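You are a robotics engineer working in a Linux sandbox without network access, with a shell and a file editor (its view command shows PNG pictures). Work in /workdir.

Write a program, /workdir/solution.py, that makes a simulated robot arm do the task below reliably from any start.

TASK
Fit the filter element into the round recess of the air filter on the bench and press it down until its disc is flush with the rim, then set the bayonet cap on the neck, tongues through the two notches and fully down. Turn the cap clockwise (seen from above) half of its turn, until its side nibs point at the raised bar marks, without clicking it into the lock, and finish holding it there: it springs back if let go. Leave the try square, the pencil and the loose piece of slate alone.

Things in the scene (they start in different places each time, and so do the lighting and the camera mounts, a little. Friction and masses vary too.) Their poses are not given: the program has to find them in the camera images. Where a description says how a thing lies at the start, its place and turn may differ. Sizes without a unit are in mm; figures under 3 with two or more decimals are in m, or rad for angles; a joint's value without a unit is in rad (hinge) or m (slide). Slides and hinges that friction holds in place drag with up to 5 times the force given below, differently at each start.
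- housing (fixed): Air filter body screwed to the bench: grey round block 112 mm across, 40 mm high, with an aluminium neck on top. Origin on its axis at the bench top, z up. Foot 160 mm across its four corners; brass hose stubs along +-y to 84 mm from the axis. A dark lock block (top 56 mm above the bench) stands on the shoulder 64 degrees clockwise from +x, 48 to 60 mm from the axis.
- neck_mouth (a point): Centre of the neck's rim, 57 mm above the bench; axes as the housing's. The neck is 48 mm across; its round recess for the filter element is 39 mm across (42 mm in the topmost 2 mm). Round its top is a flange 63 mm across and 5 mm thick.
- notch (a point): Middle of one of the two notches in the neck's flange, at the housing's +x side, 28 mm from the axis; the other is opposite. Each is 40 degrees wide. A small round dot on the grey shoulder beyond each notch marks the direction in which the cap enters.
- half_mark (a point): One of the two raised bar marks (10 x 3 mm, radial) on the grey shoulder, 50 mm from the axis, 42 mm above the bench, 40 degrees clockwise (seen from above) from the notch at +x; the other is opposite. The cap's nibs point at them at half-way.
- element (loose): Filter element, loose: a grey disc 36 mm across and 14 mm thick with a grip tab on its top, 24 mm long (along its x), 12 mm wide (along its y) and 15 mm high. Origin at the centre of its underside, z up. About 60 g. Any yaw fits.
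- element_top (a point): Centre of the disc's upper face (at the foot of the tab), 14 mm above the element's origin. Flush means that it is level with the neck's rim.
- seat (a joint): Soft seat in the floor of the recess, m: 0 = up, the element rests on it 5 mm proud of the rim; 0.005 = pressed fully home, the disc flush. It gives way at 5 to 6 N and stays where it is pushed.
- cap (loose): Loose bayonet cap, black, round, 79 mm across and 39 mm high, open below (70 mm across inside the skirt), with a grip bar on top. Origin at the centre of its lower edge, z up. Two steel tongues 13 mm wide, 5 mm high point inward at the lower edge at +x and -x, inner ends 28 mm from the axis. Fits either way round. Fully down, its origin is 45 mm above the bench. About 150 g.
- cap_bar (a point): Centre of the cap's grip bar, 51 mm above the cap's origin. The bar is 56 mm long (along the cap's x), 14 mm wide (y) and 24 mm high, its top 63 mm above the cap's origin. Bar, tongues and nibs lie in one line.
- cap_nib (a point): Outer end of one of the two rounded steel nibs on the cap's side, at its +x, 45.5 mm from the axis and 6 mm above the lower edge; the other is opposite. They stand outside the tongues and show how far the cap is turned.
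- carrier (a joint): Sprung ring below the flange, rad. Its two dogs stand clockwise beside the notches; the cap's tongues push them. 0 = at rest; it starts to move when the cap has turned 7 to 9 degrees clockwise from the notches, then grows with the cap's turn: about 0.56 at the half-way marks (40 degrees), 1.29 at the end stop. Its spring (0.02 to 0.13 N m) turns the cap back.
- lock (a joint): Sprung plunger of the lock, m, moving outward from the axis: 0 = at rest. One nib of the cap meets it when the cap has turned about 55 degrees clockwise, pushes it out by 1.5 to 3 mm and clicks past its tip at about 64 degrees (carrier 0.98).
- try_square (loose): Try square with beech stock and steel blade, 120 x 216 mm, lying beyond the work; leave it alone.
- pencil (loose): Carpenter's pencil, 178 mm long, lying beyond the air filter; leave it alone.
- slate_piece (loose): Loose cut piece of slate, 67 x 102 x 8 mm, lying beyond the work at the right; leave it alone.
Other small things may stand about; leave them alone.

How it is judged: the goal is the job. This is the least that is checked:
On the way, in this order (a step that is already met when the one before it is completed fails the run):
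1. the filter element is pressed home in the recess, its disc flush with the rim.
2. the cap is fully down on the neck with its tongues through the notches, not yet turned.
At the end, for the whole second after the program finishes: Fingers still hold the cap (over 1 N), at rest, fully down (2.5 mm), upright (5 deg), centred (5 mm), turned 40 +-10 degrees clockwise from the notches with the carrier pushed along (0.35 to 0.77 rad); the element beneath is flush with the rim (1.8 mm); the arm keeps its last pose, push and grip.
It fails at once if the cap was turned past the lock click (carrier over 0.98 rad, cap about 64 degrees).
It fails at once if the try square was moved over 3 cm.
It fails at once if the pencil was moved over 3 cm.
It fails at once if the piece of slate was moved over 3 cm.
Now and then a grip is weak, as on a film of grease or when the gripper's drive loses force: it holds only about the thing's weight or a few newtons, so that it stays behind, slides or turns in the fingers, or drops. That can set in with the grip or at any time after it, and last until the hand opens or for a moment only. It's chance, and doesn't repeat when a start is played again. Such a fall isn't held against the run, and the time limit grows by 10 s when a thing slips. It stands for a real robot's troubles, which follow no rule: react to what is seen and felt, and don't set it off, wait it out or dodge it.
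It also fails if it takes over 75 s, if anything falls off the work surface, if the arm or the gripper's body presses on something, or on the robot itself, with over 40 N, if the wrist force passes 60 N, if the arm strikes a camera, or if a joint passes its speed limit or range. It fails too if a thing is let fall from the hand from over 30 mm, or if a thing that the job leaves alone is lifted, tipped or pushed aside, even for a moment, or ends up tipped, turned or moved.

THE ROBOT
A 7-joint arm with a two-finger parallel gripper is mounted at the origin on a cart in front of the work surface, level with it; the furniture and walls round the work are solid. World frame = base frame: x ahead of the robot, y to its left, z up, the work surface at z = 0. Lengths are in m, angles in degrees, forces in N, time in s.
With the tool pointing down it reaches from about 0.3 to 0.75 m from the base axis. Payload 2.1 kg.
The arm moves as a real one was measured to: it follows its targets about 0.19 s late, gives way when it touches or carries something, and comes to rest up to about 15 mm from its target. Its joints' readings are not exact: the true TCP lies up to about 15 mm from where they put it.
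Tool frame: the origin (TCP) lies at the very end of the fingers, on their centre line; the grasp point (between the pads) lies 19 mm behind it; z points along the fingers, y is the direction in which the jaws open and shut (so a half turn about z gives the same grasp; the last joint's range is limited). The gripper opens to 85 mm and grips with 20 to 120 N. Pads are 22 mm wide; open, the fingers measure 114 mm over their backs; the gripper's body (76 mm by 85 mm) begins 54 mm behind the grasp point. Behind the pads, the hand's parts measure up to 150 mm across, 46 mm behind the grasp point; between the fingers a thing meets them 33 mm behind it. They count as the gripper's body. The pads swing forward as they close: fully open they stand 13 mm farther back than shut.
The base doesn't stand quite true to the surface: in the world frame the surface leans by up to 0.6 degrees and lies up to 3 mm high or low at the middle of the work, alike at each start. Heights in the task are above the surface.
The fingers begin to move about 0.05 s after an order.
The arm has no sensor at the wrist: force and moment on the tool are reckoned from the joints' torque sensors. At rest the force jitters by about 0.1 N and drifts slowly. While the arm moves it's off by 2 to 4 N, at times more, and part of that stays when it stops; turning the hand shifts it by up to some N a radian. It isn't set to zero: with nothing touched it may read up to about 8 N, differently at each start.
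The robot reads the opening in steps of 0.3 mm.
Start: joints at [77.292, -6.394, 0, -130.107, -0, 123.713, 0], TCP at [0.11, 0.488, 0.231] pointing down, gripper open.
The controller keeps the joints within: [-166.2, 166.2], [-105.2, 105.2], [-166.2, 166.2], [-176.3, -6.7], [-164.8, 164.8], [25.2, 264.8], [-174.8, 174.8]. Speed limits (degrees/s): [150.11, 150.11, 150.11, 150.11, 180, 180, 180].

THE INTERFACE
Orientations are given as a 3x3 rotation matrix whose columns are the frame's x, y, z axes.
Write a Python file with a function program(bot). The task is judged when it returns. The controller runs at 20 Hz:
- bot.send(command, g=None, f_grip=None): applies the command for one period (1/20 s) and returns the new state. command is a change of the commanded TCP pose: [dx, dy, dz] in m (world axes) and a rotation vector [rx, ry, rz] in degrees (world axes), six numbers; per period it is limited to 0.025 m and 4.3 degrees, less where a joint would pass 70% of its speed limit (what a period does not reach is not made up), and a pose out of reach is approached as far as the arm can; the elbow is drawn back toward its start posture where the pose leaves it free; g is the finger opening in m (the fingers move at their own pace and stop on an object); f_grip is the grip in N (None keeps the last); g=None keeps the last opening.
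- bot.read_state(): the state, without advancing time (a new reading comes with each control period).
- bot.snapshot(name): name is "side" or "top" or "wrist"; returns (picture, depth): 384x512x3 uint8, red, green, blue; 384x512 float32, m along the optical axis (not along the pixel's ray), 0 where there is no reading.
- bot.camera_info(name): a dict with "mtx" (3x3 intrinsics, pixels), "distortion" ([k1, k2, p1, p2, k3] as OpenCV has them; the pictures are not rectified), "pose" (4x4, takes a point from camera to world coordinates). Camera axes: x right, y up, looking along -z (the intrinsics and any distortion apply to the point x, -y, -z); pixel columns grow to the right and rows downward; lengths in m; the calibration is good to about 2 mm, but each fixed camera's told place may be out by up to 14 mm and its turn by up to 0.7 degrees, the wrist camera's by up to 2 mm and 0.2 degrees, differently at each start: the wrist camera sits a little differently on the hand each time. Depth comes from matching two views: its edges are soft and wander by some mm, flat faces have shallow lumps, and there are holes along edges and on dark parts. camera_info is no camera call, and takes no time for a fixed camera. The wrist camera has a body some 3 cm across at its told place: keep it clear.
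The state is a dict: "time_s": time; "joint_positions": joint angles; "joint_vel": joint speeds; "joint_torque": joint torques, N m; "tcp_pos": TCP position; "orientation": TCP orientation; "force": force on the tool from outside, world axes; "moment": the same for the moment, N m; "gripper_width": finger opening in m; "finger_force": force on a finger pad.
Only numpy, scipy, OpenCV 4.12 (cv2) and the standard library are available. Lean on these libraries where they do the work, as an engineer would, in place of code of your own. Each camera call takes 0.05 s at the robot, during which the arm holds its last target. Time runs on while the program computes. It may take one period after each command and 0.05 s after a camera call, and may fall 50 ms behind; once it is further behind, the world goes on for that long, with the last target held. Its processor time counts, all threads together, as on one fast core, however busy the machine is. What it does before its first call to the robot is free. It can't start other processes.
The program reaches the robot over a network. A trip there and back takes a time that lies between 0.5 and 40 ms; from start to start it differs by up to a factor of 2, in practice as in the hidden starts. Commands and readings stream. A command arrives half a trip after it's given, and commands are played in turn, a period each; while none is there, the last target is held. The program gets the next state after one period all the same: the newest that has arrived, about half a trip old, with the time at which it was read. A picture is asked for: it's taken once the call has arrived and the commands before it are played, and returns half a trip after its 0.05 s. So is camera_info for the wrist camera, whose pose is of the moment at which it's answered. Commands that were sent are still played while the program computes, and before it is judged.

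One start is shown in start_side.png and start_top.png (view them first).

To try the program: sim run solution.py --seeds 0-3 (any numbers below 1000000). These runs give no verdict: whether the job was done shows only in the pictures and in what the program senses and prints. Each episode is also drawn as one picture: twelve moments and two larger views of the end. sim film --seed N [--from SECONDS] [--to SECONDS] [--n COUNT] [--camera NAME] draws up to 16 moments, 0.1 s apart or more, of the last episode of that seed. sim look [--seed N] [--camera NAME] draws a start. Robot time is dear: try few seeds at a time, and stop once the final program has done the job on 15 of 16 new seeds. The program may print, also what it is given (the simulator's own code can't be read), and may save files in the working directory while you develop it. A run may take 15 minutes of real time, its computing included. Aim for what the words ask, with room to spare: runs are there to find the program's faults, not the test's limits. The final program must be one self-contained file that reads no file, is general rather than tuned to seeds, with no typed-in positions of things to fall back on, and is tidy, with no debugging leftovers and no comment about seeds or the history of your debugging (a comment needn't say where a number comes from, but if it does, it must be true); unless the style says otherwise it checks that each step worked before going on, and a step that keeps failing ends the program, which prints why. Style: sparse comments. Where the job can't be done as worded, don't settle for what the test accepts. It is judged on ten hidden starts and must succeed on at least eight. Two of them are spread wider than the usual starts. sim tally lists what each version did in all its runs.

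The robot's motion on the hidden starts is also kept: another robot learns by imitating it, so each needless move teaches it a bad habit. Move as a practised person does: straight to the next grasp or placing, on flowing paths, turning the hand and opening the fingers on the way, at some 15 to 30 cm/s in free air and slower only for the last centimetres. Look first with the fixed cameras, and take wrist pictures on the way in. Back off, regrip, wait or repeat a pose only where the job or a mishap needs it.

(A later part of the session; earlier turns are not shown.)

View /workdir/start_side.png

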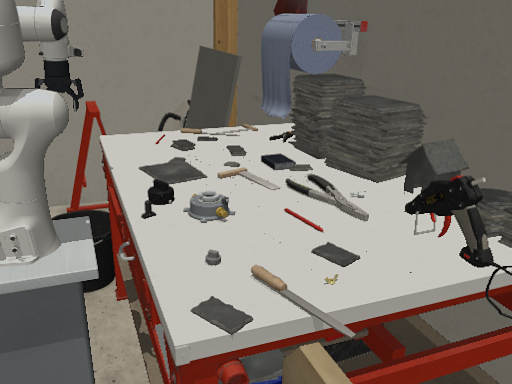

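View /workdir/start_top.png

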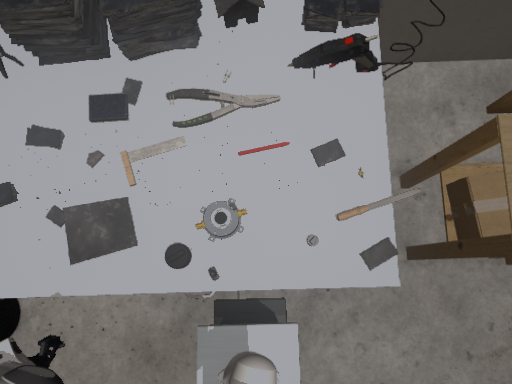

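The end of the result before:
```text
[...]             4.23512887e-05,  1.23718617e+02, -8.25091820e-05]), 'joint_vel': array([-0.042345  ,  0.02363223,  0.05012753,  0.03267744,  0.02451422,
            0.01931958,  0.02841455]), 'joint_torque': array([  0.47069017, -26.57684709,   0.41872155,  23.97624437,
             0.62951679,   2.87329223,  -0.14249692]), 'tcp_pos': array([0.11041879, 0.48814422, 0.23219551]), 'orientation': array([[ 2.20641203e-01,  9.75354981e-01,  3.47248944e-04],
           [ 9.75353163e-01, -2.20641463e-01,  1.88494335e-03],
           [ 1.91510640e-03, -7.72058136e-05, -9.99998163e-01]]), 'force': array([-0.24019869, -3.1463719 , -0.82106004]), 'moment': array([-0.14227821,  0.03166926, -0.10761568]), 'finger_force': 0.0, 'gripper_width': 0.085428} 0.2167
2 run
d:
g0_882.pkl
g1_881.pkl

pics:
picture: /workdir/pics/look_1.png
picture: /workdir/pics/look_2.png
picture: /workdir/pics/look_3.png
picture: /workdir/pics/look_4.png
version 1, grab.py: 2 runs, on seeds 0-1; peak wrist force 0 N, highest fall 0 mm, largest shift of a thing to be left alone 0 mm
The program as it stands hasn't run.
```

```bash
cd /workdir; python3 -c "
import cv2,numpy as np,pickle,glob
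ims=[cv2.imread(f'pics/look_{i}.png') for i in range(1,5)]
print(ims[0].shape)
cv2.imwrite('v.png',np.vstack([np.hstack(ims[:2]),np.hstack(ims[2:])]))
rows=[]
for f in sorted(glob.glob('d/g*.pkl')):
    o=pickle.load(open(f,'rb'))
    (im,d),ci=o['top']
    c=im[150:310,130:370,::-1]; dd=d[150:310,130:370]
    K=ci['mtx'];v,u=np.mgrid[150:310,130:370]
    P=np.stack([(u-K[0,2])/K[0,0]*dd,-(v-K[1,2])/K[0,0]*dd,-dd],-1)@ci['pose'][:3,:3].T+ci['pose'][:3,3]
    h=cv2.applyColorMap(np.clip((P[...,2]+.02)/.09*255,0,255).astype('u1'),cv2.COLORMAP_JET);h[dd==0]=0
    rows.append(cv2.resize(np.hstack([c,h]),None,fx=3,fy=3,interpolation=cv2.INTER_NEAREST))
cv2.imwrite('v2.png',np.vstack(rows))
(im,d),ci=o['wrist']
h=cv2.applyColorMap(np.clip(d/.5*255,0,255).astype('u1'),cv2.COLORMAP_JET);h[d==0]=0
cv2.imwrite('v3.png',np.hstack([im[...,::-1],h]))
s=o['s'];T=np.eye(4);T[:3,:3]=s['orientation'];T[:3,3]=s['tcp_pos'];print(np.linalg.inv(T)@ci['pose'])
"
```

View /workdir/v.png

View /workdir/v2.png

View /workdir/v3.png

```text
(384, 512, 3)
[[-5.45293391e-05 -9.52426327e-01 -3.04768911e-01 -7.72390602e-02]
 [-9.99999979e-01 -7.92220440e-06  2.03677776e-04 -1.54814783e-02]
 [-1.96402518e-04  3.04768916e-01 -9.52426307e-01 -1.42084631e-01]
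 [ 0.00000000e+00  0.00000000e+00  0.00000000e+00  1.00000000e+00]]
```

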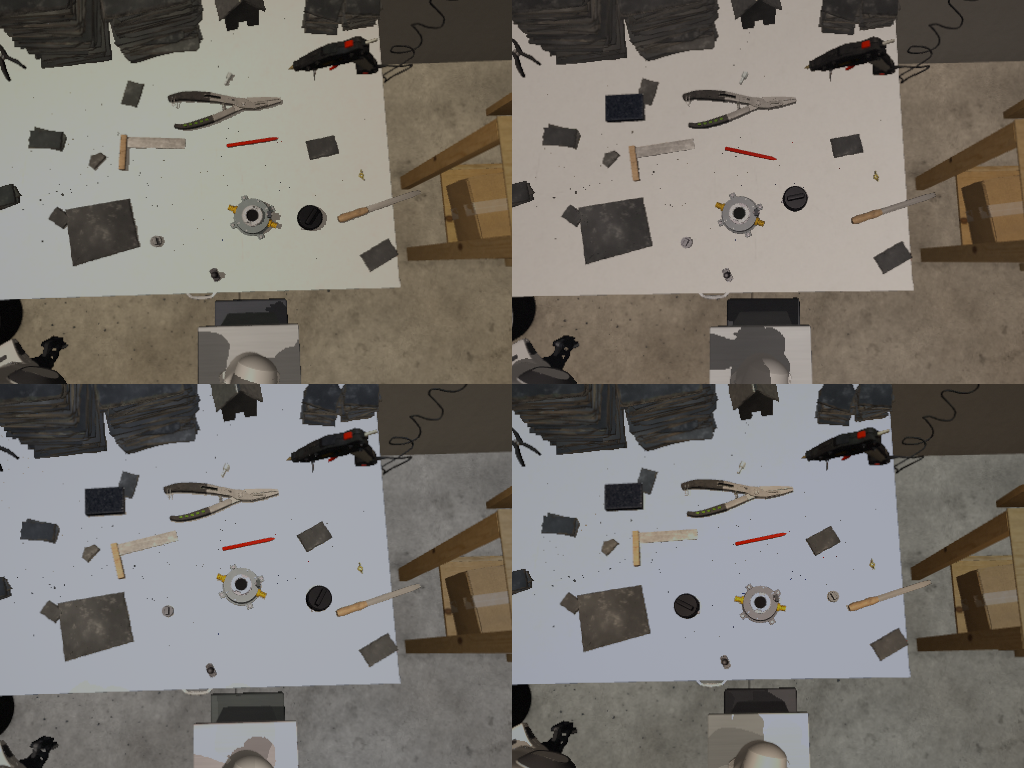

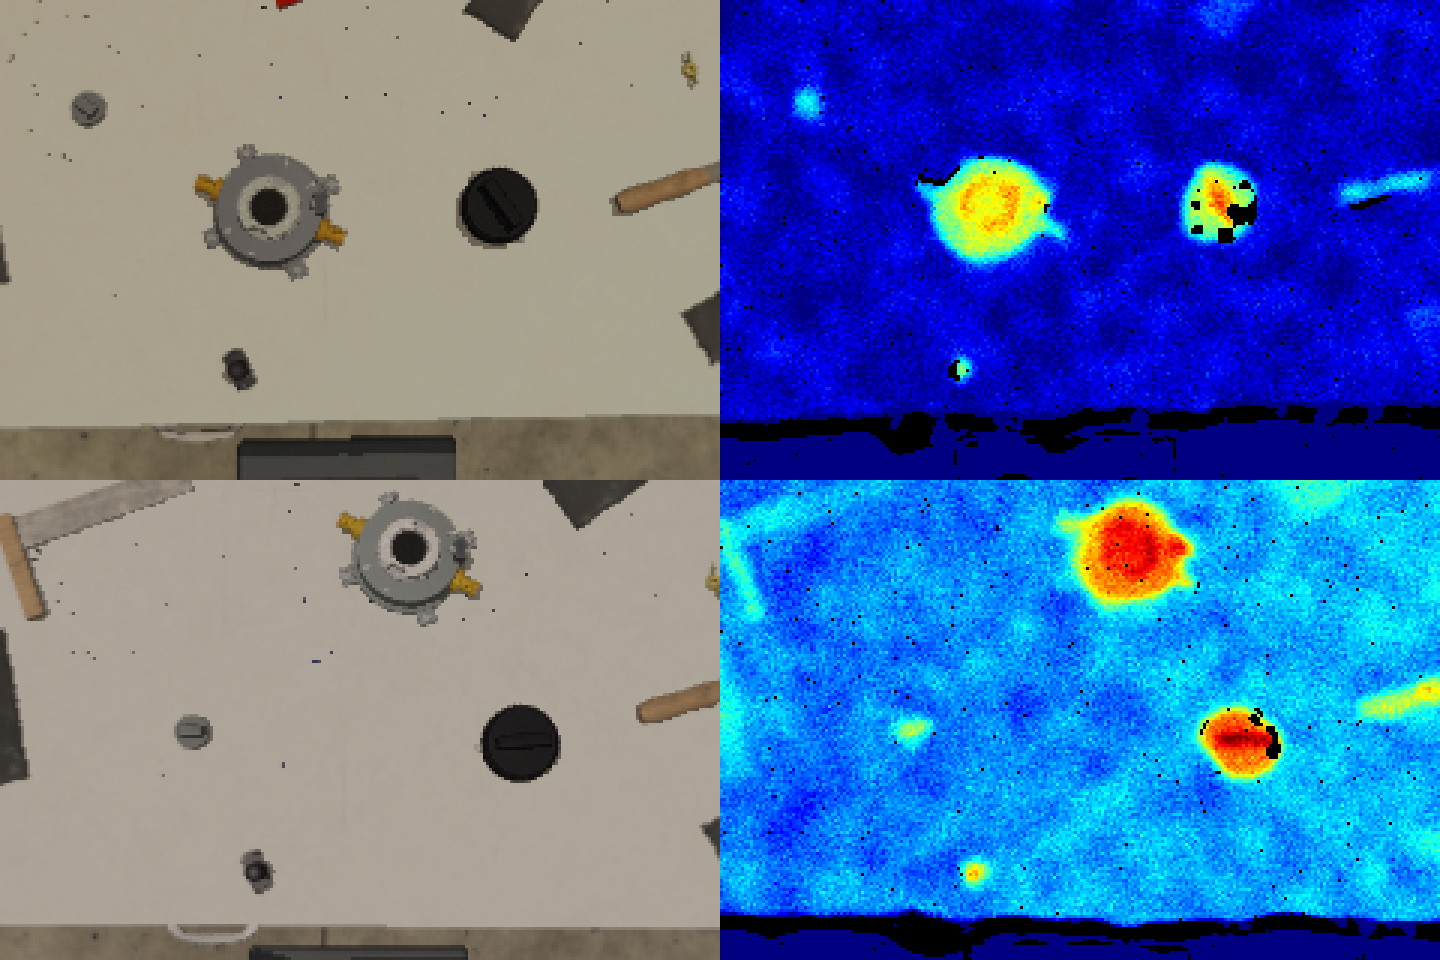

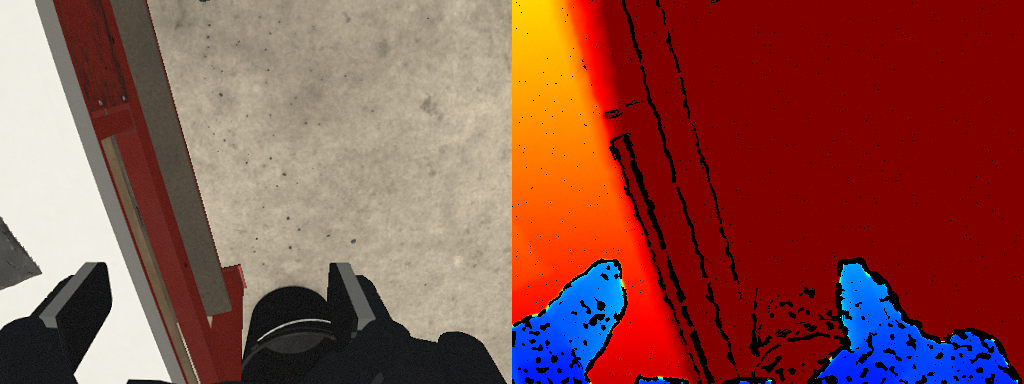

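```bash
cd /workdir; cat > base.py <<'E'
import numpy as np, cv2
from scipy.spatial.transform import Rotation as Rot

class View:
    def __init__(s, rgb, depth, K, dist, pose):
        s.rgb, s.depth, s.K, s.k1 = rgb, depth, K, dist[0]
        s.R = pose[:3,:3]*[1,-1,-1]; s.t = pose[:3,3].copy()
    def project(s, P):
        c = (P-s.t)@s.R
        xy = c[...,:2]/c[...,2:]
        xy = xy*(1+s.k1*(xy**2).sum(-1,keepdims=True))
        return xy*[s.K[0,0],s.K[1,1]]+s.K[:2,2]
    def cloud(s, step=4):
        v,u=np.mgrid[0:384:step,0:512:step]
        d=s.depth[::step,::step]; ok=d>0
        xy=cv2.undistortPoints(np.stack([u[ok],v[ok]],-1)[:,None].astype('f4'),s.K,np.array([s.k1,0,0,0]))[:,0]
        return (np.c_[xy,np.ones(len(xy))]*d[ok][:,None])@s.R.T+s.t
    def sample(s,img,P):
        uv=s.project(P).astype('f4')
        return cv2.remap(img,uv,None,cv2.INTER_LINEAR)

def rough(o):
    (im,d),ci=o
    v=View(im,d,ci['mtx'],ci['distortion'],ci['pose'])
    P=v.cloud(); P=P[(P[:,0]>.3)&(P[:,0]<.75)&(abs(P[:,1])<.35)]
    z0=np.median(P[:,2])
    x,y=np.mgrid[.28:.78:.002,-.42:.42:.002]
    out={}
    def ring(a,b):
        r=np.hypot(*np.mgrid[-40:41,-40:41])*.002; k=((r>=a)&(r<b)).astype('f4'); return k/k.sum()
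    for n,h,zones in [('cap',.035,[(0,.036,.15),(.046,.052,1)]),('el',.014,[(0,.016,.55),(.022,.032,1)]),('ho',.05,[(0,.015,.15),(.022,.029,.9),(.036,.052,.65)])]:
        g=v.sample(im,np.stack([x,y,0*x+h],-1)).astype('f4').mean(-1); g/=np.median(g)
        c=sum(cv2.filter2D(abs(g-l),-1,ring(a,b)) for a,b,l in zones)
        i=np.unravel_index(c.argmin(),c.shape); out[n]=np.array([x[i],y[i]]); 
        c2=c.copy(); c2[np.hypot(x-x[i],y-y[i])<.04]=9
        print(n,out[n],c.min(),c2.min(),z0)
    return out
if __name__=='__main__':
    import pickle,glob
    for f in sorted(glob.glob('d/g*.pkl')): rough(pickle.load(open(f,'rb'))['top'])
E
python3 base.py
cat base.py | sed '/^if __name__/,$d' > survey.py; cat >> survey.py <<'E'
import pickle,time
def program(bot):
    log=[];pics=[]
    top=(bot.snapshot('top'),bot.camera_info('top')); o=rough(top)
    s=bot.read_state(); wi=bot.camera_info('wrist')
    st={'p':s['tcp_pos'].copy(),'R':Rot.from_matrix(s['orientation'])}
    def send(p,R,g=None):
        s=bot.send(np.r_[p-st['p'],(R*st['R'].inv()).as_rotvec(degrees=True)],g=g); st['p']=p.copy();st['R']=R
        log.append((s,p.copy(),R.as_matrix()))
    def down(y): return Rot.from_euler('z',y,degrees=True)*Rot.from_euler('x',180,degrees=True)
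    def snap(tag):
        a=bot.read_state(); im=bot.snapshot('wrist'); b=bot.read_state(); ci=bot.camera_info('wrist'); c=bot.read_state()
        pics.append((tag,im,ci,a,b,c,len(log)))
    def go(p,yaw,T,hold=10,g=None,mid=None):
        p=np.array(p);p0=st['p'].copy();R0=st['R'];rv=(down(yaw)*R0.inv()).as_rotvec();n=int(T*20)
        for i in range(1,n+1):
            u=i/n;u=u**3*(10-15*u+6*u*u); send(p0+(p-p0)*u,Rot.from_rotvec(rv*u)*R0,g)
            if mid and i==n//2: snap(mid)
        for i in range(hold): send(st['p'],st['R'],g)
    go([*o['el'],.16],0,3);snap('el_hi')
    go([*o['el'],.07],0,1,g=.04,mid='el_mv');snap('el_lo')
    go([*o['el'],.16],0,1,hold=0)
    go([*o['ho'],.18],0,1.5,mid='ho_mv');snap('ho_hi')
    go([*o['ho'],.10],0,1,g=.012);snap('ho_lo')
    c=np.r_[o['ho'],.10]
    for ax in range(3):
        e=np.eye(3)[ax]*.012
        go(c+e,0,1.5,hold=4);snap('a');go(c,0,1.5,hold=4);snap('b')
    go(c,-40,1.5);snap('ho_rot')
    go([*o['ho'],.19],0,1,hold=0,g=.05)
    go([*o['cap'],.19],0,1.5,mid='cap_mv');snap('cap_hi')
    go([*o['cap'],.11],45,1.5);snap('cap_lo')
    pickle.dump(dict(top=top,log=log,pics=pics,wi=wi,s0=s),open('/workdir/d/s%d.pkl'%int(o['ho'][0]*1e4),'wb'))
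E
sim run survey.py --seeds 2; ls d
```

```text
cap [ 0.464 -0.152] 0.043716323 0.3719412 -0.01358918821600863
el [0.58 0.28] 0.060343146 0.16464241 -0.01358918821600863
ho [0.468 0.086] 0.1277965 0.629161 -0.01358918821600863
cap [ 0.452 -0.172] 0.030246126 0.38498306 0.005373673702821824
el [0.464 0.174] 0.0818465 0.17367548 0.005373673702821824
ho [ 0.658 -0.056] 0.15123169 0.7013355 0.005373673702821824
seed 2: ran (29.91 s, 0.13 s of it while the program computed)
  peaks (forces smoothed over 0.04 s; joint_speed as a share of its limit): {'wrist_N': 2.77, 'joint_speed': 0.38}
  printed:
    cap [ 0.494 -0.208] 0.11769137 0.367463 0.006085597574662982
    el [0.434 0.292] 0.15976779 0.16801232 0.006085597574662982
    ho [ 0.506 -0.02 ] 0.11698954 0.6461768 0.006085597574662982
seed 2 drawn, picture: /workdir/pics/film_3_2.png
1 run
g0_882.pkl
g1_881.pkl
s5060.pkl
```

```bash
cd /workdir; cat > an.py <<'E'
import pickle,cv2,numpy as np
from scipy.spatial.transform import Rotation as Rot
np.set_printoptions(precision=2,suppress=True,linewidth=200)
o=pickle.load(open('d/s5060.pkl','rb'))
ims=[]
for tag,(im,d),ci,a,b,c,n in o['pics']:
    print(tag,n,a['time_s'],b['time_s'],c['time_s'],o['log'][min(n,len(o['log'])-1)][0]['time_s'])
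    if tag in 'ab':continue
    im=im[...,::-1].copy();cv2.putText(im,tag,(5,20),0,.7,(0,0,255),2);ims.append(im)
ims+=[ims[0]*0]*(12-len(ims))
cv2.imwrite('v.png',np.vstack([np.hstack(ims[i:i+3]) for i in range(0,12,3)]))
for i,(s,p,R) in enumerate(o['log']):
    if i%3==0:print(i,'%.3f'%s['time_s'],p*1e3,(s['tcp_pos']-p)*1e3,Rot.from_matrix(s['orientation']@R.T).as_rotvec(degrees=True),s['force'],'%.1f'%(s['gripper_width']*1e3))
E
python3 an.py
```

View /workdir/v.png

```text
el_hi 70 3.6667 3.7417 3.7667 3.8167
el_mv 80 4.2667 4.3417 4.3667 4.4167
el_lo 100 5.3667 5.45 5.475 5.525
ho_mv 135 7.225 7.3083 7.3333 7.3833
ho_hi 160 8.5833 8.6667 8.6917 8.7417
ho_lo 190 10.1917 10.275 10.3 10.35
a 224 12.0 12.075 12.1 12.15
b 258 13.8 13.875 13.9 13.95
a 292 15.6 15.675 15.7 15.75
b 326 17.4 17.4833 17.5083 17.5583
a 360 19.2083 19.2917 19.3167 19.3667
b 394 21.0167 21.1 21.125 21.175
ho_rot 434 23.125 23.2083 23.2333 23.2833
cap_mv 469 24.9833 25.0583 25.0833 25.1333
cap_hi 494 26.3333 26.4083 26.4333 26.4833
cap_lo 534 28.4333 28.5083 28.5417 28.4333
0 0.217 [110.43 488.14 232.19] [-0.01  0.01  0.  ] [-0. -0.  0.] [-0.04 -0.34 -3.15] 85.4
3 0.367 [111.28 487.62 232.01] [-0.86  0.52  0.19] [ 0.   -0.    0.21] [ 0.   -0.42 -3.3 ] 85.4
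6 0.517 [114.7  485.55 231.24] [-3.91  2.51  0.96] [0.   0.   0.98] [-0.39 -0.51 -2.96] 85.4
9 0.667 [121.9  481.18 229.64] [-8.8   6.35  2.56] [0.01 0.02 2.42] [ 0.03  0.25 -3.75] 85.4
12 0.817 [133.56 474.12 227.03] [-14.11  11.65   4.91] [-0.01  0.07  4.17] [-0.08 -0.95 -3.66] 85.4
15 0.967 [149.85 464.24 223.4 ] [-19.84  16.45   6.11] [-0.27  0.23  5.79] [-0.62 -0.92 -1.96] 85.4
18 1.117 [170.55 451.7  218.78] [-25.73  20.12   6.28] [-0.75  0.52  7.3 ] [-0.84 -1.77 -2.4 ] 85.4
21 1.267 [195.07 436.83 213.31] [-30.82  23.76   6.91] [-0.89  0.78  8.63] [-0.72  0.38 -4.71] 85.4
24 1.417 [222.58 420.16 207.17] [-34.89  26.58   7.84] [-0.78  1.01  9.68] [-0.12 -1.7  -5.44] 85.4
27 1.567 [252.05 402.3  200.6 ] [-37.45  27.99   8.68] [-0.63  1.11 10.43] [-1.63 -0.96 -2.32] 85.4
30 1.717 [282.31 383.95 193.84] [-38.72  27.81   9.57] [-0.47  1.13 10.84] [-0.54 -0.67 -4.21] 85.4
33 1.867 [312.18 365.84 187.18] [-39.42  25.72  11.67] [-0.18  1.08 10.85] [-0.76 -2.37 -3.61] 85.4
36 2.017 [340.47 348.7  180.87] [-38.99  22.8   13.87] [ 0.13  0.98 10.47] [-0.55 -1.41 -3.11] 85.4
39 2.167 [366.09 333.17 175.15] [-37.34  18.81  13.24] [0.3  0.82 9.76] [-0.81 -3.03 -3.06] 85.4
42 2.317 [388.14 319.8  170.23] [-35.    13.4   10.59] [0.23 0.68 8.76] [-1.01 -1.64 -2.43] 85.4
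45 2.467 [405.94 309.01 166.26] [-30.24   8.62   9.06] [0.01 0.5  7.54] [-0.85 -1.52 -4.1 ] 85.4
48 2.617 [419.14 301.01 163.32] [-23.81   4.26   7.97] [-0.29  0.3   6.17] [-1.03 -2.29 -2.64] 85.4
51 2.767 [427.78 295.77 161.39] [-17.06   0.14   6.49] [-0.59  0.16  4.74] [-1.34 -1.28 -3.51] 85.4
54 2.917 [432.35 293.   160.37] [-10.92  -3.33   4.78] [-0.75  0.15  3.32] [-0.26 -1.15 -4.  ] 85.4
57 3.067 [433.89 292.07 160.03] [-5.65 -6.39  3.32] [-0.85  0.17  2.13] [-2.07 -2.14 -2.88] 85.4
60 3.217 [434. 292. 160.] [-2.54 -7.9   2.49] [-0.89  0.18  1.42] [-1.15 -2.48 -2.63] 85.4
63 3.367 [434. 292. 160.] [-2.02 -7.53  2.29] [-0.89  0.18  1.2 ] [-0.22 -1.65 -2.18] 85.4
66 3.517 [434. 292. 160.] [-2.32 -6.86  2.32] [-0.87  0.19  1.15] [-0.25 -2.92 -2.11] 85.4
69 3.667 [434. 292. 160.] [-2.43 -6.64  2.31] [-0.85  0.2   1.13] [-0.19 -2.8  -1.58] 85.4
72 3.917 [434.  292.  157.6] [-2.33 -6.75  4.69] [-0.82  0.22  1.09] [-0.62 -2.41 -0.89] 76.6
75 4.067 [434.   292.   145.32] [-2.14 -6.59 16.45] [-0.81  0.2   1.1 ] [ 0.25 -2.3  -0.86] 55.4
78 4.217 [434.   292.   123.38] [-0.26 -5.46 33.4 ] [-0.75  0.01  1.07] [-1.76 -0.91 -1.54] 40.1
81 4.467 [434.   292.    98.57] [ 1.24 -4.22 28.32] [-0.86 -0.06  0.8 ] [-1.47 -1.73 -4.13] 40.1
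84 4.617 [434.   292.    79.32] [ 1.46 -3.9  30.83] [-0.96  0.01  0.63] [-0.52 -1.24 -2.46] 40.1
87 4.767 [434.   292.    70.77] [ 1.42 -3.62 21.28] [-0.94 -0.04  0.43] [-0.3  -2.12 -4.25] 40.1
90 4.917 [434. 292.  70.] [ 0.88 -4.1   6.95] [-1.13  0.12  0.33] [-1.68 -1.65 -3.49] 40.1
93 5.067 [434. 292.  70.] [ 0.47 -4.58  0.81] [-1.24  0.27  0.32] [-1.52 -1.44 -3.68] 40.1
96 5.217 [434. 292.  70.] [ 0.56 -4.47  0.57] [-1.16  0.29  0.29] [-1.39 -1.97 -2.39] 40.1
99 5.367 [434. 292.  70.] [ 0.53 -4.32  0.52] [-1.09  0.32  0.27] [-1.98 -1.38 -2.06] 40.1
102 5.625 [434.  292.   72.4] [ 0.39 -4.11 -1.97] [-1.01  0.37  0.25] [-2.28 -1.42 -1.82] 40.1
105 5.775 [434.   292.    84.68] [  0.33  -3.95 -14.24] [-0.97  0.4   0.24] [-2.04 -1.92 -1.45] 40.1
108 5.925 [434.   292.   106.62] [  2.22  -2.37 -32.62] [-0.68  0.09  0.23] [-2.83 -1.89 -3.56] 40.1
111 6.075 [434.   292.   131.43] [  5.1    0.41 -43.64] [-0.16 -0.33  0.21] [-2.16 -0.45 -4.07] 40.1
114 6.225 [434.   292.   150.68] [  5.95   2.38 -38.66] [ 0.17 -0.22  0.17] [-0.67 -1.22 -3.68] 40.1
117 6.375 [434.   292.   159.23] [  6.07   3.72 -21.24] [ 0.59 -0.24  0.16] [-2.06 -0.69 -2.8 ] 40.1
120 6.525 [434.03 291.89 160.01] [ 5.32  4.03 -5.24] [ 0.96 -0.39  0.15] [-1.99 -2.19 -3.26] 40.1
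123 6.675 [435.38 286.   160.38] [ 3.53  9.74 -0.98] [ 1.09 -0.45  0.14] [-1.83 -0.77 -3.21] 40.1
126 6.825 [440.24 264.94 161.73] [-0.33 28.44 -2.49] [ 0.99 -0.4  -0.06] [-1.46 -0.7  -2.05] 40.1
129 6.975 [449.11 226.52 164.2 ] [-4.05 55.51 -5.9 ] [ 0.74 -0.37 -0.51] [-2.18 -0.23 -2.79] 40.1
132 7.125 [461.11 174.54 167.53] [-5.8  77.34 -9.66] [ 0.44 -0.28 -0.67] [-1.58  1.23 -2.9 ] 40.1
135 7.383 [474.49 116.56 171.25] [ 5.82 43.45 -7.56] [ 0.22 -0.4  -1.14] [-0.14 -3.75 -3.83] 40.1
138 7.533 [487.16  61.62 174.77] [-0.94 62.44 -7.02] [ 0.36 -0.52 -1.28] [-1.42 -1.97 -3.73] 40.1
141 7.683 [497.23  18.02 177.56] [-3.85 67.49 -6.98] [ 0.29 -0.65 -0.93] [-2.81 -0.96 -1.99] 40.1
144 7.833 [503.44  -8.93 179.29] [-2.74 44.33 -6.96] [ 0.31 -0.8  -1.04] [-0.3  -2.48 -2.9 ] 40.1
147 7.983 [505.81 -19.17 179.95] [-0.84 15.82 -3.68] [ 0.29 -0.98 -1.13] [-1.05 -3.97 -2.26] 40.1
150 8.133 [506. -20. 180.] [ 1.2   0.01 -0.26] [ 0.25 -1.15 -1.02] [-2.27 -1.91 -2.86] 40.1
153 8.283 [506. -20. 180.] [ 1.87 -1.69  0.72] [ 0.23 -1.2  -0.83] [-2.09 -1.97 -3.46] 40.1
156 8.433 [506. -20. 180.] [1.89 0.97 0.44] [ 0.19 -1.17 -0.52] [ 0.23 -2.06 -3.74] 40.1
159 8.583 [506. -20. 180.] [1.81 1.88 0.08] [ 0.15 -1.13 -0.41] [-1.24 -2.49 -4.17] 40.1
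162 8.842 [506.   -20.   177.87] [1.77 1.08 2.16] [ 0.12 -1.12 -0.48] [-0.37 -2.89 -3.46] 30.5
165 8.992 [506.   -20.   166.95] [ 1.61  0.92 12.56] [ 0.08 -1.06 -0.49] [-0.43 -1.87 -2.38] 12.1
168 9.142 [506.   -20.   147.45] [ 0.22  0.53 27.59] [-0.04 -0.55 -0.49] [-2.34 -4.31 -3.03] 12.1
171 9.292 [506.  -20.  125.4] [-0.54 -0.55 37.46] [-0.36  0.07 -0.4 ] [-1.89 -2.06 -1.76] 12.1
174 9.442 [506.   -20.   108.28] [ 0.07 -1.61 33.59] [-0.72  0.19 -0.25] [-1.18 -2.33 -2.34] 12.1
177 9.592 [506.   -20.   100.68] [-0.6  -1.86 18.83] [-0.87  0.47 -0.18] [-0.91 -0.83 -2.84] 12.1
180 9.742 [506. -20. 100.] [-0.96 -2.17  4.95] [-0.97  0.79 -0.16] [-0.88 -1.39 -4.47] 12.1
183 9.892 [506. -20. 100.] [-1.13 -2.36  0.46] [-0.98  0.93 -0.17] [-1.7  -1.78 -5.03] 12.1
186 10.042 [506. -20. 100.] [-0.93 -2.37  0.41] [-0.92  0.89 -0.2 ] [-1.89 -1.61 -3.98] 12.1
189 10.192 [506. -20. 100.] [-0.9  -2.26  0.33] [-0.85  0.88 -0.21] [-1.47 -2.06 -4.49] 12.1
192 10.450 [506.1 -20.  100. ] [-0.99 -2.07  0.23] [-0.78  0.88 -0.23] [-1.28 -2.17 -4.47] 12.1
195 10.600 [506.7 -20.  100. ] [-1.56 -1.89  0.19] [-0.74  0.88 -0.22] [-1.69 -2.61 -4.36] 12.1
198 10.750 [507.96 -20.   100.  ] [-2.76 -1.69  0.15] [-0.69  0.87 -0.22] [-0.7  -2.14 -4.24] 12.1
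201 10.900 [509.81 -20.   100.  ] [-4.49 -1.53  0.13] [-0.64  0.84 -0.23] [-0.84 -2.72 -4.09] 12.1
204 11.050 [512. -20. 100.] [-6.18 -1.36  0.42] [-0.59  0.79 -0.23] [-0.92 -2.64 -3.92] 12.1
207 11.200 [514.19 -20.   100.  ] [-6.83 -1.2   1.49] [-0.55  0.62 -0.22] [-1.75 -1.57 -2.99] 12.1
210 11.350 [516.04 -20.   100.  ] [-6.69 -1.07  2.75] [-0.52  0.43 -0.22] [-1.91 -2.19 -3.06] 12.1
213 11.500 [517.3 -20.  100. ] [-5.94 -1.01  3.25] [-0.5   0.3  -0.22] [-1.83 -3.04 -3.19] 12.1
216 11.650 [517.9 -20.  100. ] [-4.86 -0.98  3.06] [-0.48  0.25 -0.21] [-1.81 -1.77 -3.93] 12.1
219 11.800 [518. -20. 100.] [-3.87 -0.93  2.71] [-0.46  0.24 -0.21] [-0.34 -1.78 -1.95] 12.1
222 11.950 [518. -20. 100.] [-3.39 -0.87  2.48] [-0.43  0.24 -0.21] [-0.7  -1.9  -2.05] 12.1
225 12.200 [517.97 -20.   100.  ] [-3.22 -0.75  2.42] [-0.38  0.24 -0.22] [-0.51 -1.95 -2.74] 12.1
228 12.350 [517.57 -20.   100.  ] [-2.82 -0.7   2.41] [-0.36  0.24 -0.22] [-0.08 -2.15 -2.6 ] 12.1
231 12.500 [516.54 -20.   100.  ] [-1.79 -0.59  2.39] [-0.33  0.24 -0.23] [-0.19 -2.34 -2.92] 12.1
234 12.650 [514.86 -20.   100.  ] [-0.12 -0.53  2.37] [-0.31  0.25 -0.23] [-0.72 -2.51 -2.69] 12.1
237 12.800 [512.75 -20.   100.  ] [ 1.98 -0.52  2.35] [-0.28  0.25 -0.24] [-0.77 -2.51 -2.73] 12.1
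240 12.950 [510.52 -20.   100.  ] [ 4.21 -0.52  2.34] [-0.25  0.25 -0.25] [-0.82 -2.72 -2.49] 12.1
243 13.100 [508.52 -20.   100.  ] [ 5.95 -0.53  2.14] [-0.23  0.27 -0.27] [-0.65 -2.87 -2.39] 12.1
246 13.250 [507.04 -20.   100.  ] [ 6.13 -0.51  1.19] [-0.2   0.41 -0.28] [-1.96 -1.9  -2.06] 12.1
249 13.400 [506.23 -20.   100.  ] [ 5.44 -0.46  0.09] [-0.18  0.58 -0.29] [-1.87 -2.88 -2.61] 12.1
252 13.550 [506. -20. 100.] [ 4.7  -0.39 -0.62] [-0.15  0.68 -0.3 ] [-2.58 -1.74 -2.52] 12.1
255 13.700 [506. -20. 100.] [ 4.34 -0.33 -0.89] [-0.13  0.72 -0.3 ] [-0.61 -1.35 -3.4 ] 12.1
258 13.950 [506. -20. 100.] [ 4.31 -0.25 -0.92] [-0.1   0.72 -0.3 ] [-0.25 -1.44 -3.8 ] 12.1
261 14.100 [506.   -19.77 100.  ] [ 4.31 -0.47 -0.93] [-0.09  0.72 -0.31] [-0.24 -1.41 -3.88] 12.1
264 14.250 [506.   -18.96 100.  ] [ 4.31 -1.12 -0.93] [-0.08  0.72 -0.3 ] [ 0.16 -1.45 -3.97] 12.1
267 14.400 [506.   -17.48 100.  ] [ 4.33 -2.05 -0.94] [-0.06  0.72 -0.24] [-0.36 -1.21 -2.81] 12.1
270 14.550 [506.   -15.48 100.  ] [ 4.37 -2.89 -0.95] [-0.04  0.72 -0.12] [-1.   -1.29 -3.26] 12.1
273 14.700 [506.   -13.25 100.  ] [ 4.4  -3.37 -0.98] [-0.01  0.72  0.06] [-0.48 -2.57 -4.05] 12.1
276 14.850 [506.   -11.14 100.  ] [ 4.41 -3.49 -1.02] [0.02 0.73 0.27] [-1.74 -2.   -3.69] 12.1
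279 15.000 [506.    -9.46 100.  ] [ 4.41 -3.23 -1.07] [0.05 0.74 0.48] [-2.11 -0.73 -3.02] 12.1
282 15.150 [506.    -8.43 100.  ] [ 4.41 -2.63 -1.1 ] [0.07 0.74 0.65] [-3.12 -1.46 -2.79] 12.1
285 15.300 [506.    -8.03 100.  ] [ 4.41 -1.87 -1.12] [0.09 0.74 0.74] [-1.53 -1.24 -3.49] 12.1
288 15.450 [506.  -8. 100.] [ 4.41 -1.25 -1.13] [0.1  0.74 0.77] [-0.95 -1.25 -2.  ] 12.1
291 15.600 [506.  -8. 100.] [ 4.42 -1.04 -1.13] [0.1  0.74 0.77] [-1.52 -0.62 -1.54] 12.1
294 15.850 [506.   -8.1 100. ] [ 4.42 -0.84 -1.13] [0.1  0.74 0.77] [-1.73 -0.51 -1.77] 12.1
297 16.000 [506.   -8.7 100. ] [ 4.42 -0.22 -1.13] [0.1  0.74 0.77] [-1.79 -0.42 -1.5 ] 12.1
300 16.150 [506.    -9.96 100.  ] [ 4.42  0.83 -1.13] [0.1  0.74 0.75] [-1.71 -0.62 -1.97] 12.1
303 16.300 [506.   -11.81 100.  ] [ 4.4   1.83 -1.13] [0.1  0.74 0.65] [-0.47 -1.33 -2.82] 12.1
306 16.450 [506. -14. 100.] [ 4.37  2.57 -1.13] [0.1  0.74 0.49] [-0.48 -0.22 -3.81] 12.1
309 16.600 [506.   -16.19 100.  ] [ 4.33  2.93 -1.13] [0.1  0.74 0.29] [-2.49 -0.31 -2.74] 12.1
312 16.750 [506.   -18.04 100.  ] [ 4.27  2.84 -1.13] [0.11 0.74 0.07] [-1.87 -2.7  -3.78] 12.1
315 16.900 [506.  -19.3 100. ] [ 4.22  2.34 -1.13] [ 0.11  0.74 -0.13] [-2.24 -2.26 -2.52] 12.1
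318 17.050 [506.  -19.9 100. ] [ 4.17  1.59 -1.13] [ 0.11  0.74 -0.28] [-1.59 -1.8  -4.39] 12.1
321 17.200 [506. -20. 100.] [ 4.14  0.9  -1.13] [ 0.11  0.74 -0.37] [-2.09 -1.11 -4.52] 12.1
324 17.350 [506. -20. 100.] [ 4.13  0.61 -1.13] [ 0.11  0.74 -0.4 ] [-2.08 -0.95 -4.05] 12.1
327 17.608 [506.   -20.   100.03] [ 4.12  0.53 -1.16] [ 0.11  0.74 -0.41] [-1.89 -1.21 -4.52] 12.1
330 17.758 [506.   -20.   100.43] [ 4.13  0.5  -1.55] [ 0.11  0.74 -0.42] [-1.77 -1.07 -4.37] 12.1
333 17.908 [506.   -20.   101.46] [ 4.13  0.47 -2.59] [ 0.11  0.74 -0.42] [-2.08 -1.12 -4.32] 12.1
336 18.058 [506.   -20.   103.14] [ 4.12  0.49 -4.27] [ 0.12  0.74 -0.42] [-1.93 -1.16 -4.22] 12.1
339 18.208 [506.   -20.   105.25] [ 4.31  0.52 -5.99] [ 0.12  0.7  -0.42] [-1.43 -0.54 -2.88] 12.1
342 18.358 [506.   -20.   107.48] [ 4.97  0.54 -6.76] [ 0.13  0.53 -0.42] [-2.01  0.17 -2.77] 12.1
345 18.508 [506.   -20.   109.48] [ 5.94  0.56 -6.61] [ 0.13  0.29 -0.42] [-1.66 -0.94 -3.47] 12.1
348 18.658 [506.   -20.   110.96] [ 6.91  0.57 -5.94] [ 0.13  0.05 -0.41] [-0.91 -2.2  -3.34] 12.1
351 18.808 [506.   -20.   111.77] [ 7.66  0.58 -5.04] [ 0.13 -0.14 -0.41] [-1.55 -0.37 -3.28] 12.1
354 18.958 [506. -20. 112.] [ 8.13  0.59 -4.19] [ 0.13 -0.26 -0.41] [-1.93  0.23 -3.36] 12.1
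357 19.108 [506. -20. 112.] [ 8.33  0.6  -3.75] [ 0.14 -0.31 -0.41] [-2.48 -0.3  -3.89] 12.1
360 19.367 [506. -20. 112.] [ 8.34  0.61 -3.72] [ 0.14 -0.31 -0.41] [-2.24 -0.17 -4.01] 12.1
363 19.517 [506.   -20.   111.77] [ 8.35  0.62 -3.49] [ 0.14 -0.31 -0.42] [-2.12 -0.05 -4.04] 12.1
366 19.667 [506.   -20.   110.96] [ 8.35  0.63 -2.68] [ 0.15 -0.31 -0.41] [-2.4  -0.09 -3.99] 12.1
369 19.817 [506.   -20.   109.48] [ 8.34  0.63 -1.2 ] [ 0.15 -0.31 -0.42] [-2.27 -0.12 -4.02] 12.1
372 19.967 [506.   -20.   107.48] [8.01 0.64 0.55] [ 0.15 -0.28 -0.42] [-1.26  0.67 -4.92] 12.1
375 20.117 [506.   -20.   105.25] [7.01 0.66 2.03] [ 0.16 -0.17 -0.42] [-2.28 -1.38 -4.29] 12.1
378 20.267 [506.   -20.   103.14] [5.69 0.7  3.17] [ 0.17 -0.02 -0.42] [-1.99 -1.01 -4.48] 12.1
381 20.417 [506.   -20.   101.46] [4.37 0.74 3.88] [ 0.17  0.12 -0.43] [-1.76 -2.15 -3.69] 12.1
384 20.567 [506.   -20.   100.43] [3.27 0.78 4.1 ] [ 0.18  0.24 -0.43] [-1.14 -1.67 -4.2 ] 12.1
387 20.717 [506.   -20.   100.03] [2.51 0.8  3.94] [ 0.18  0.32 -0.43] [-0.98 -1.68 -3.83] 12.1
390 20.867 [506. -20. 100.] [2.14 0.82 3.69] [ 0.19  0.36 -0.43] [-1.32 -2.13 -3.79] 12.1
393 21.017 [506. -20. 100.] [2.07 0.83 3.62] [ 0.19  0.37 -0.43] [-1.29 -1.38 -3.51] 12.1
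396 21.275 [506. -20. 100.] [2.07 0.83 3.62] [ 0.19  0.37 -0.09] [-1.37 -1.28 -3.58] 12.1
399 21.425 [506. -20. 100.] [2.06 0.72 3.62] [0.2  0.36 1.87] [-0.97 -0.94 -3.77] 12.1
402 21.575 [506. -20. 100.] [2.04 0.13 3.62] [0.21 0.36 5.36] [-1.55 -1.91 -3.21] 12.1
405 21.725 [506. -20. 100.] [ 2.04 -0.02  3.62] [0.22 0.35 8.49] [-2.17 -2.29 -2.26] 12.1
408 21.875 [506. -20. 100.] [ 2.03 -0.02  3.62] [ 0.23  0.35 10.63] [-1.44 -2.71 -2.89] 12.1
411 22.025 [506. -20. 100.] [ 2.02 -0.1   3.61] [ 0.23  0.35 11.32] [-1.91 -2.34 -2.83] 12.1
414 22.175 [506. -20. 100.] [ 1.95 -0.87  3.58] [ 0.22  0.36 10.38] [-1.32  0.03 -2.79] 12.1
417 22.325 [506. -20. 100.] [ 1.87 -1.79  3.54] [0.18 0.37 8.08] [-1.92 -1.68 -3.04] 12.1
420 22.475 [506. -20. 100.] [ 1.82 -1.94  3.51] [0.15 0.38 5.11] [-3.23 -2.12 -3.38] 12.1
423 22.625 [506. -20. 100.] [ 1.78 -1.74  3.48] [0.13 0.39 2.51] [-2.66 -1.44 -3.24] 12.1
426 22.775 [506. -20. 100.] [ 1.77 -1.71  3.47] [0.13 0.39 1.33] [-2.11 -1.27 -2.32] 12.1
429 22.925 [506. -20. 100.] [ 1.77 -1.71  3.46] [0.13 0.39 0.99] [-1.89 -0.58 -2.09] 12.1
432 23.075 [506. -20. 100.] [ 1.76 -1.7   3.46] [0.13 0.39 0.89] [-2.17 -0.65 -1.71] 12.1
435 23.333 [506.   -20.   100.77] [ 1.76 -1.71  2.69] [0.13 0.39 0.5 ] [-2.43 -0.55 -1.5 ] 14.4
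438 23.483 [506.   -20.   109.32] [ 1.76 -1.71 -5.86] [ 0.11  0.4  -3.29] [-2.58 -0.73 -1.39] 36.5
441 23.633 [506.   -20.   128.57] [  1.98  -1.63 -24.65] [  0.09   0.35 -10.22] [-2.77 -0.06 -3.94] 49.9
444 23.783 [506.   -20.   153.38] [  4.49  -0.69 -41.48] [  0.16  -0.11 -14.96] [-2.91 -0.96 -4.02] 49.9
447 23.933 [506.   -20.   175.32] [  6.17   0.82 -42.49] [  0.25  -0.12 -15.15] [-2.47 -0.62 -4.85] 49.9
450 24.083 [506.  -20.  187.6] [  7.53   1.55 -27.65] [  0.35  -0.35 -10.85] [-2.7  -1.02 -2.94] 49.9
453 24.233 [506. -20. 190.] [ 7.52  1.65 -9.21] [ 0.4  -0.75 -4.99] [-1.2   0.38 -2.4 ] 49.9
456 24.383 [505.9  -21.61 190.  ] [ 6.91  3.3  -1.18] [ 0.4  -1.   -1.97] [-1.39 -1.94 -3.12] 49.9
459 24.533 [505.3  -30.89 190.  ] [ 7.24 12.13 -0.85] [ 0.39 -0.97 -1.08] [-1.76 -1.57 -3.43] 49.9
462 24.683 [504.04 -50.66 190.  ] [ 8.21 27.29 -0.89] [ 0.38 -0.96 -0.77] [-0.65 -0.89 -3.85] 49.9
465 24.833 [502.19 -79.68 190.  ] [ 9.21 42.07 -0.89] [ 0.37 -0.97 -0.68] [-1.08  0.06 -2.63] 49.9
468 24.983 [ 500. -114.  190.] [ 8.77 49.98 -0.9 ] [ 0.34 -0.99 -0.73] [-1.31  0.08 -3.21] 49.9
471 25.233 [ 497.81 -148.32  190.  ] [ 3.83 34.72  0.1 ] [ 0.28 -1.17 -1.02] [-1.67 -1.58 -2.66] 49.9
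474 25.383 [ 495.96 -177.34  190.  ] [ 4.09 43.41  0.93] [ 0.18 -1.33 -0.8 ] [-3.39 -1.65 -3.04] 49.9
477 25.533 [ 494.7  -197.11  190.  ] [ 3.24 34.54  1.46] [-0.01 -1.39 -0.75] [-2.05 -1.79 -2.89] 49.9
480 25.683 [ 494.1  -206.39  190.  ] [ 1.39 17.13  1.35] [-0.22 -1.32 -0.81] [-2.64 -2.52 -3.89] 49.9
483 25.833 [ 494. -208.  190.] [0.7  3.89 0.74] [-0.36 -1.21 -0.78] [-1.67 -1.76 -2.84] 49.9
486 25.983 [ 494. -208.  190.] [ 1.34 -0.13  0.09] [-0.4  -1.12 -0.71] [-0.46 -1.02 -2.38] 49.9
489 26.133 [ 494. -208.  190.] [ 2.07  0.4  -0.16] [-0.4  -1.09 -0.6 ] [-0.26 -2.39 -2.95] 49.9
492 26.283 [ 494. -208.  190.] [ 2.43  1.18 -0.11] [-0.39 -1.09 -0.52] [-1.91 -2.58 -3.71] 49.9
495 26.533 [ 494.   -208.    189.79] [2.42 1.09 0.11] [-0.37 -1.1  -0.65] [-2.37 -3.36 -4.2 ] 49.9
498 26.683 [ 494.   -208.    187.16] [2.4  1.05 2.72] [-0.34 -1.1  -2.08] [-2.72 -4.12 -3.87] 49.9
501 26.833 [ 494.   -208.    180.25] [2.3  1.29 8.93] [-0.29 -1.04 -4.98] [-2.86 -1.72 -1.32] 49.9
504 26.983 [ 494.   -208.    169.07] [ 1.41  1.65 16.61] [-0.16 -0.69 -8.34] [-1.99 -1.43 -3.39] 49.9
507 27.133 [ 494.   -208.    154.99] [-0.48  2.15 23.13] [  0.01   0.07 -11.06] [-0.36 -2.44 -3.15] 49.9
510 27.283 [ 494.   -208.    140.12] [ 0.09  1.48 26.5 ] [ -0.01   0.36 -12.35] [-1.08 -2.52 -2.49] 49.9
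513 27.433 [ 494.   -208.    126.79] [ 0.53  0.96 24.46] [ -0.07   0.46 -11.86] [-2.01 -2.96 -3.08] 49.9
516 27.583 [ 494.   -208.    116.94] [ 0.31  0.85 18.86] [-0.08  0.58 -9.72] [-1.94 -1.37 -2.93] 49.9
519 27.733 [ 494.   -208.    111.54] [ 0.12  0.87 12.01] [-0.03  0.69 -6.51] [-0.67 -0.25 -4.21] 49.9
522 27.883 [ 494.   -208.    110.03] [0.16 0.86 5.91] [ 0.04  0.76 -3.28] [-1.72 -1.97 -1.91] 49.9
525 28.033 [ 494. -208.  110.] [0.32 0.87 2.93] [ 0.1   0.8  -1.42] [ 0.74 -0.22 -4.27] 49.9
528 28.183 [ 494. -208.  110.] [0.46 1.   2.71] [ 0.13  0.78 -0.84] [ 0.16 -0.74 -2.57] 49.9
531 28.333 [ 494. -208.  110.] [0.56 1.15 2.71] [ 0.14  0.76 -0.69] [-0.36 -1.13 -2.74] 49.9
```

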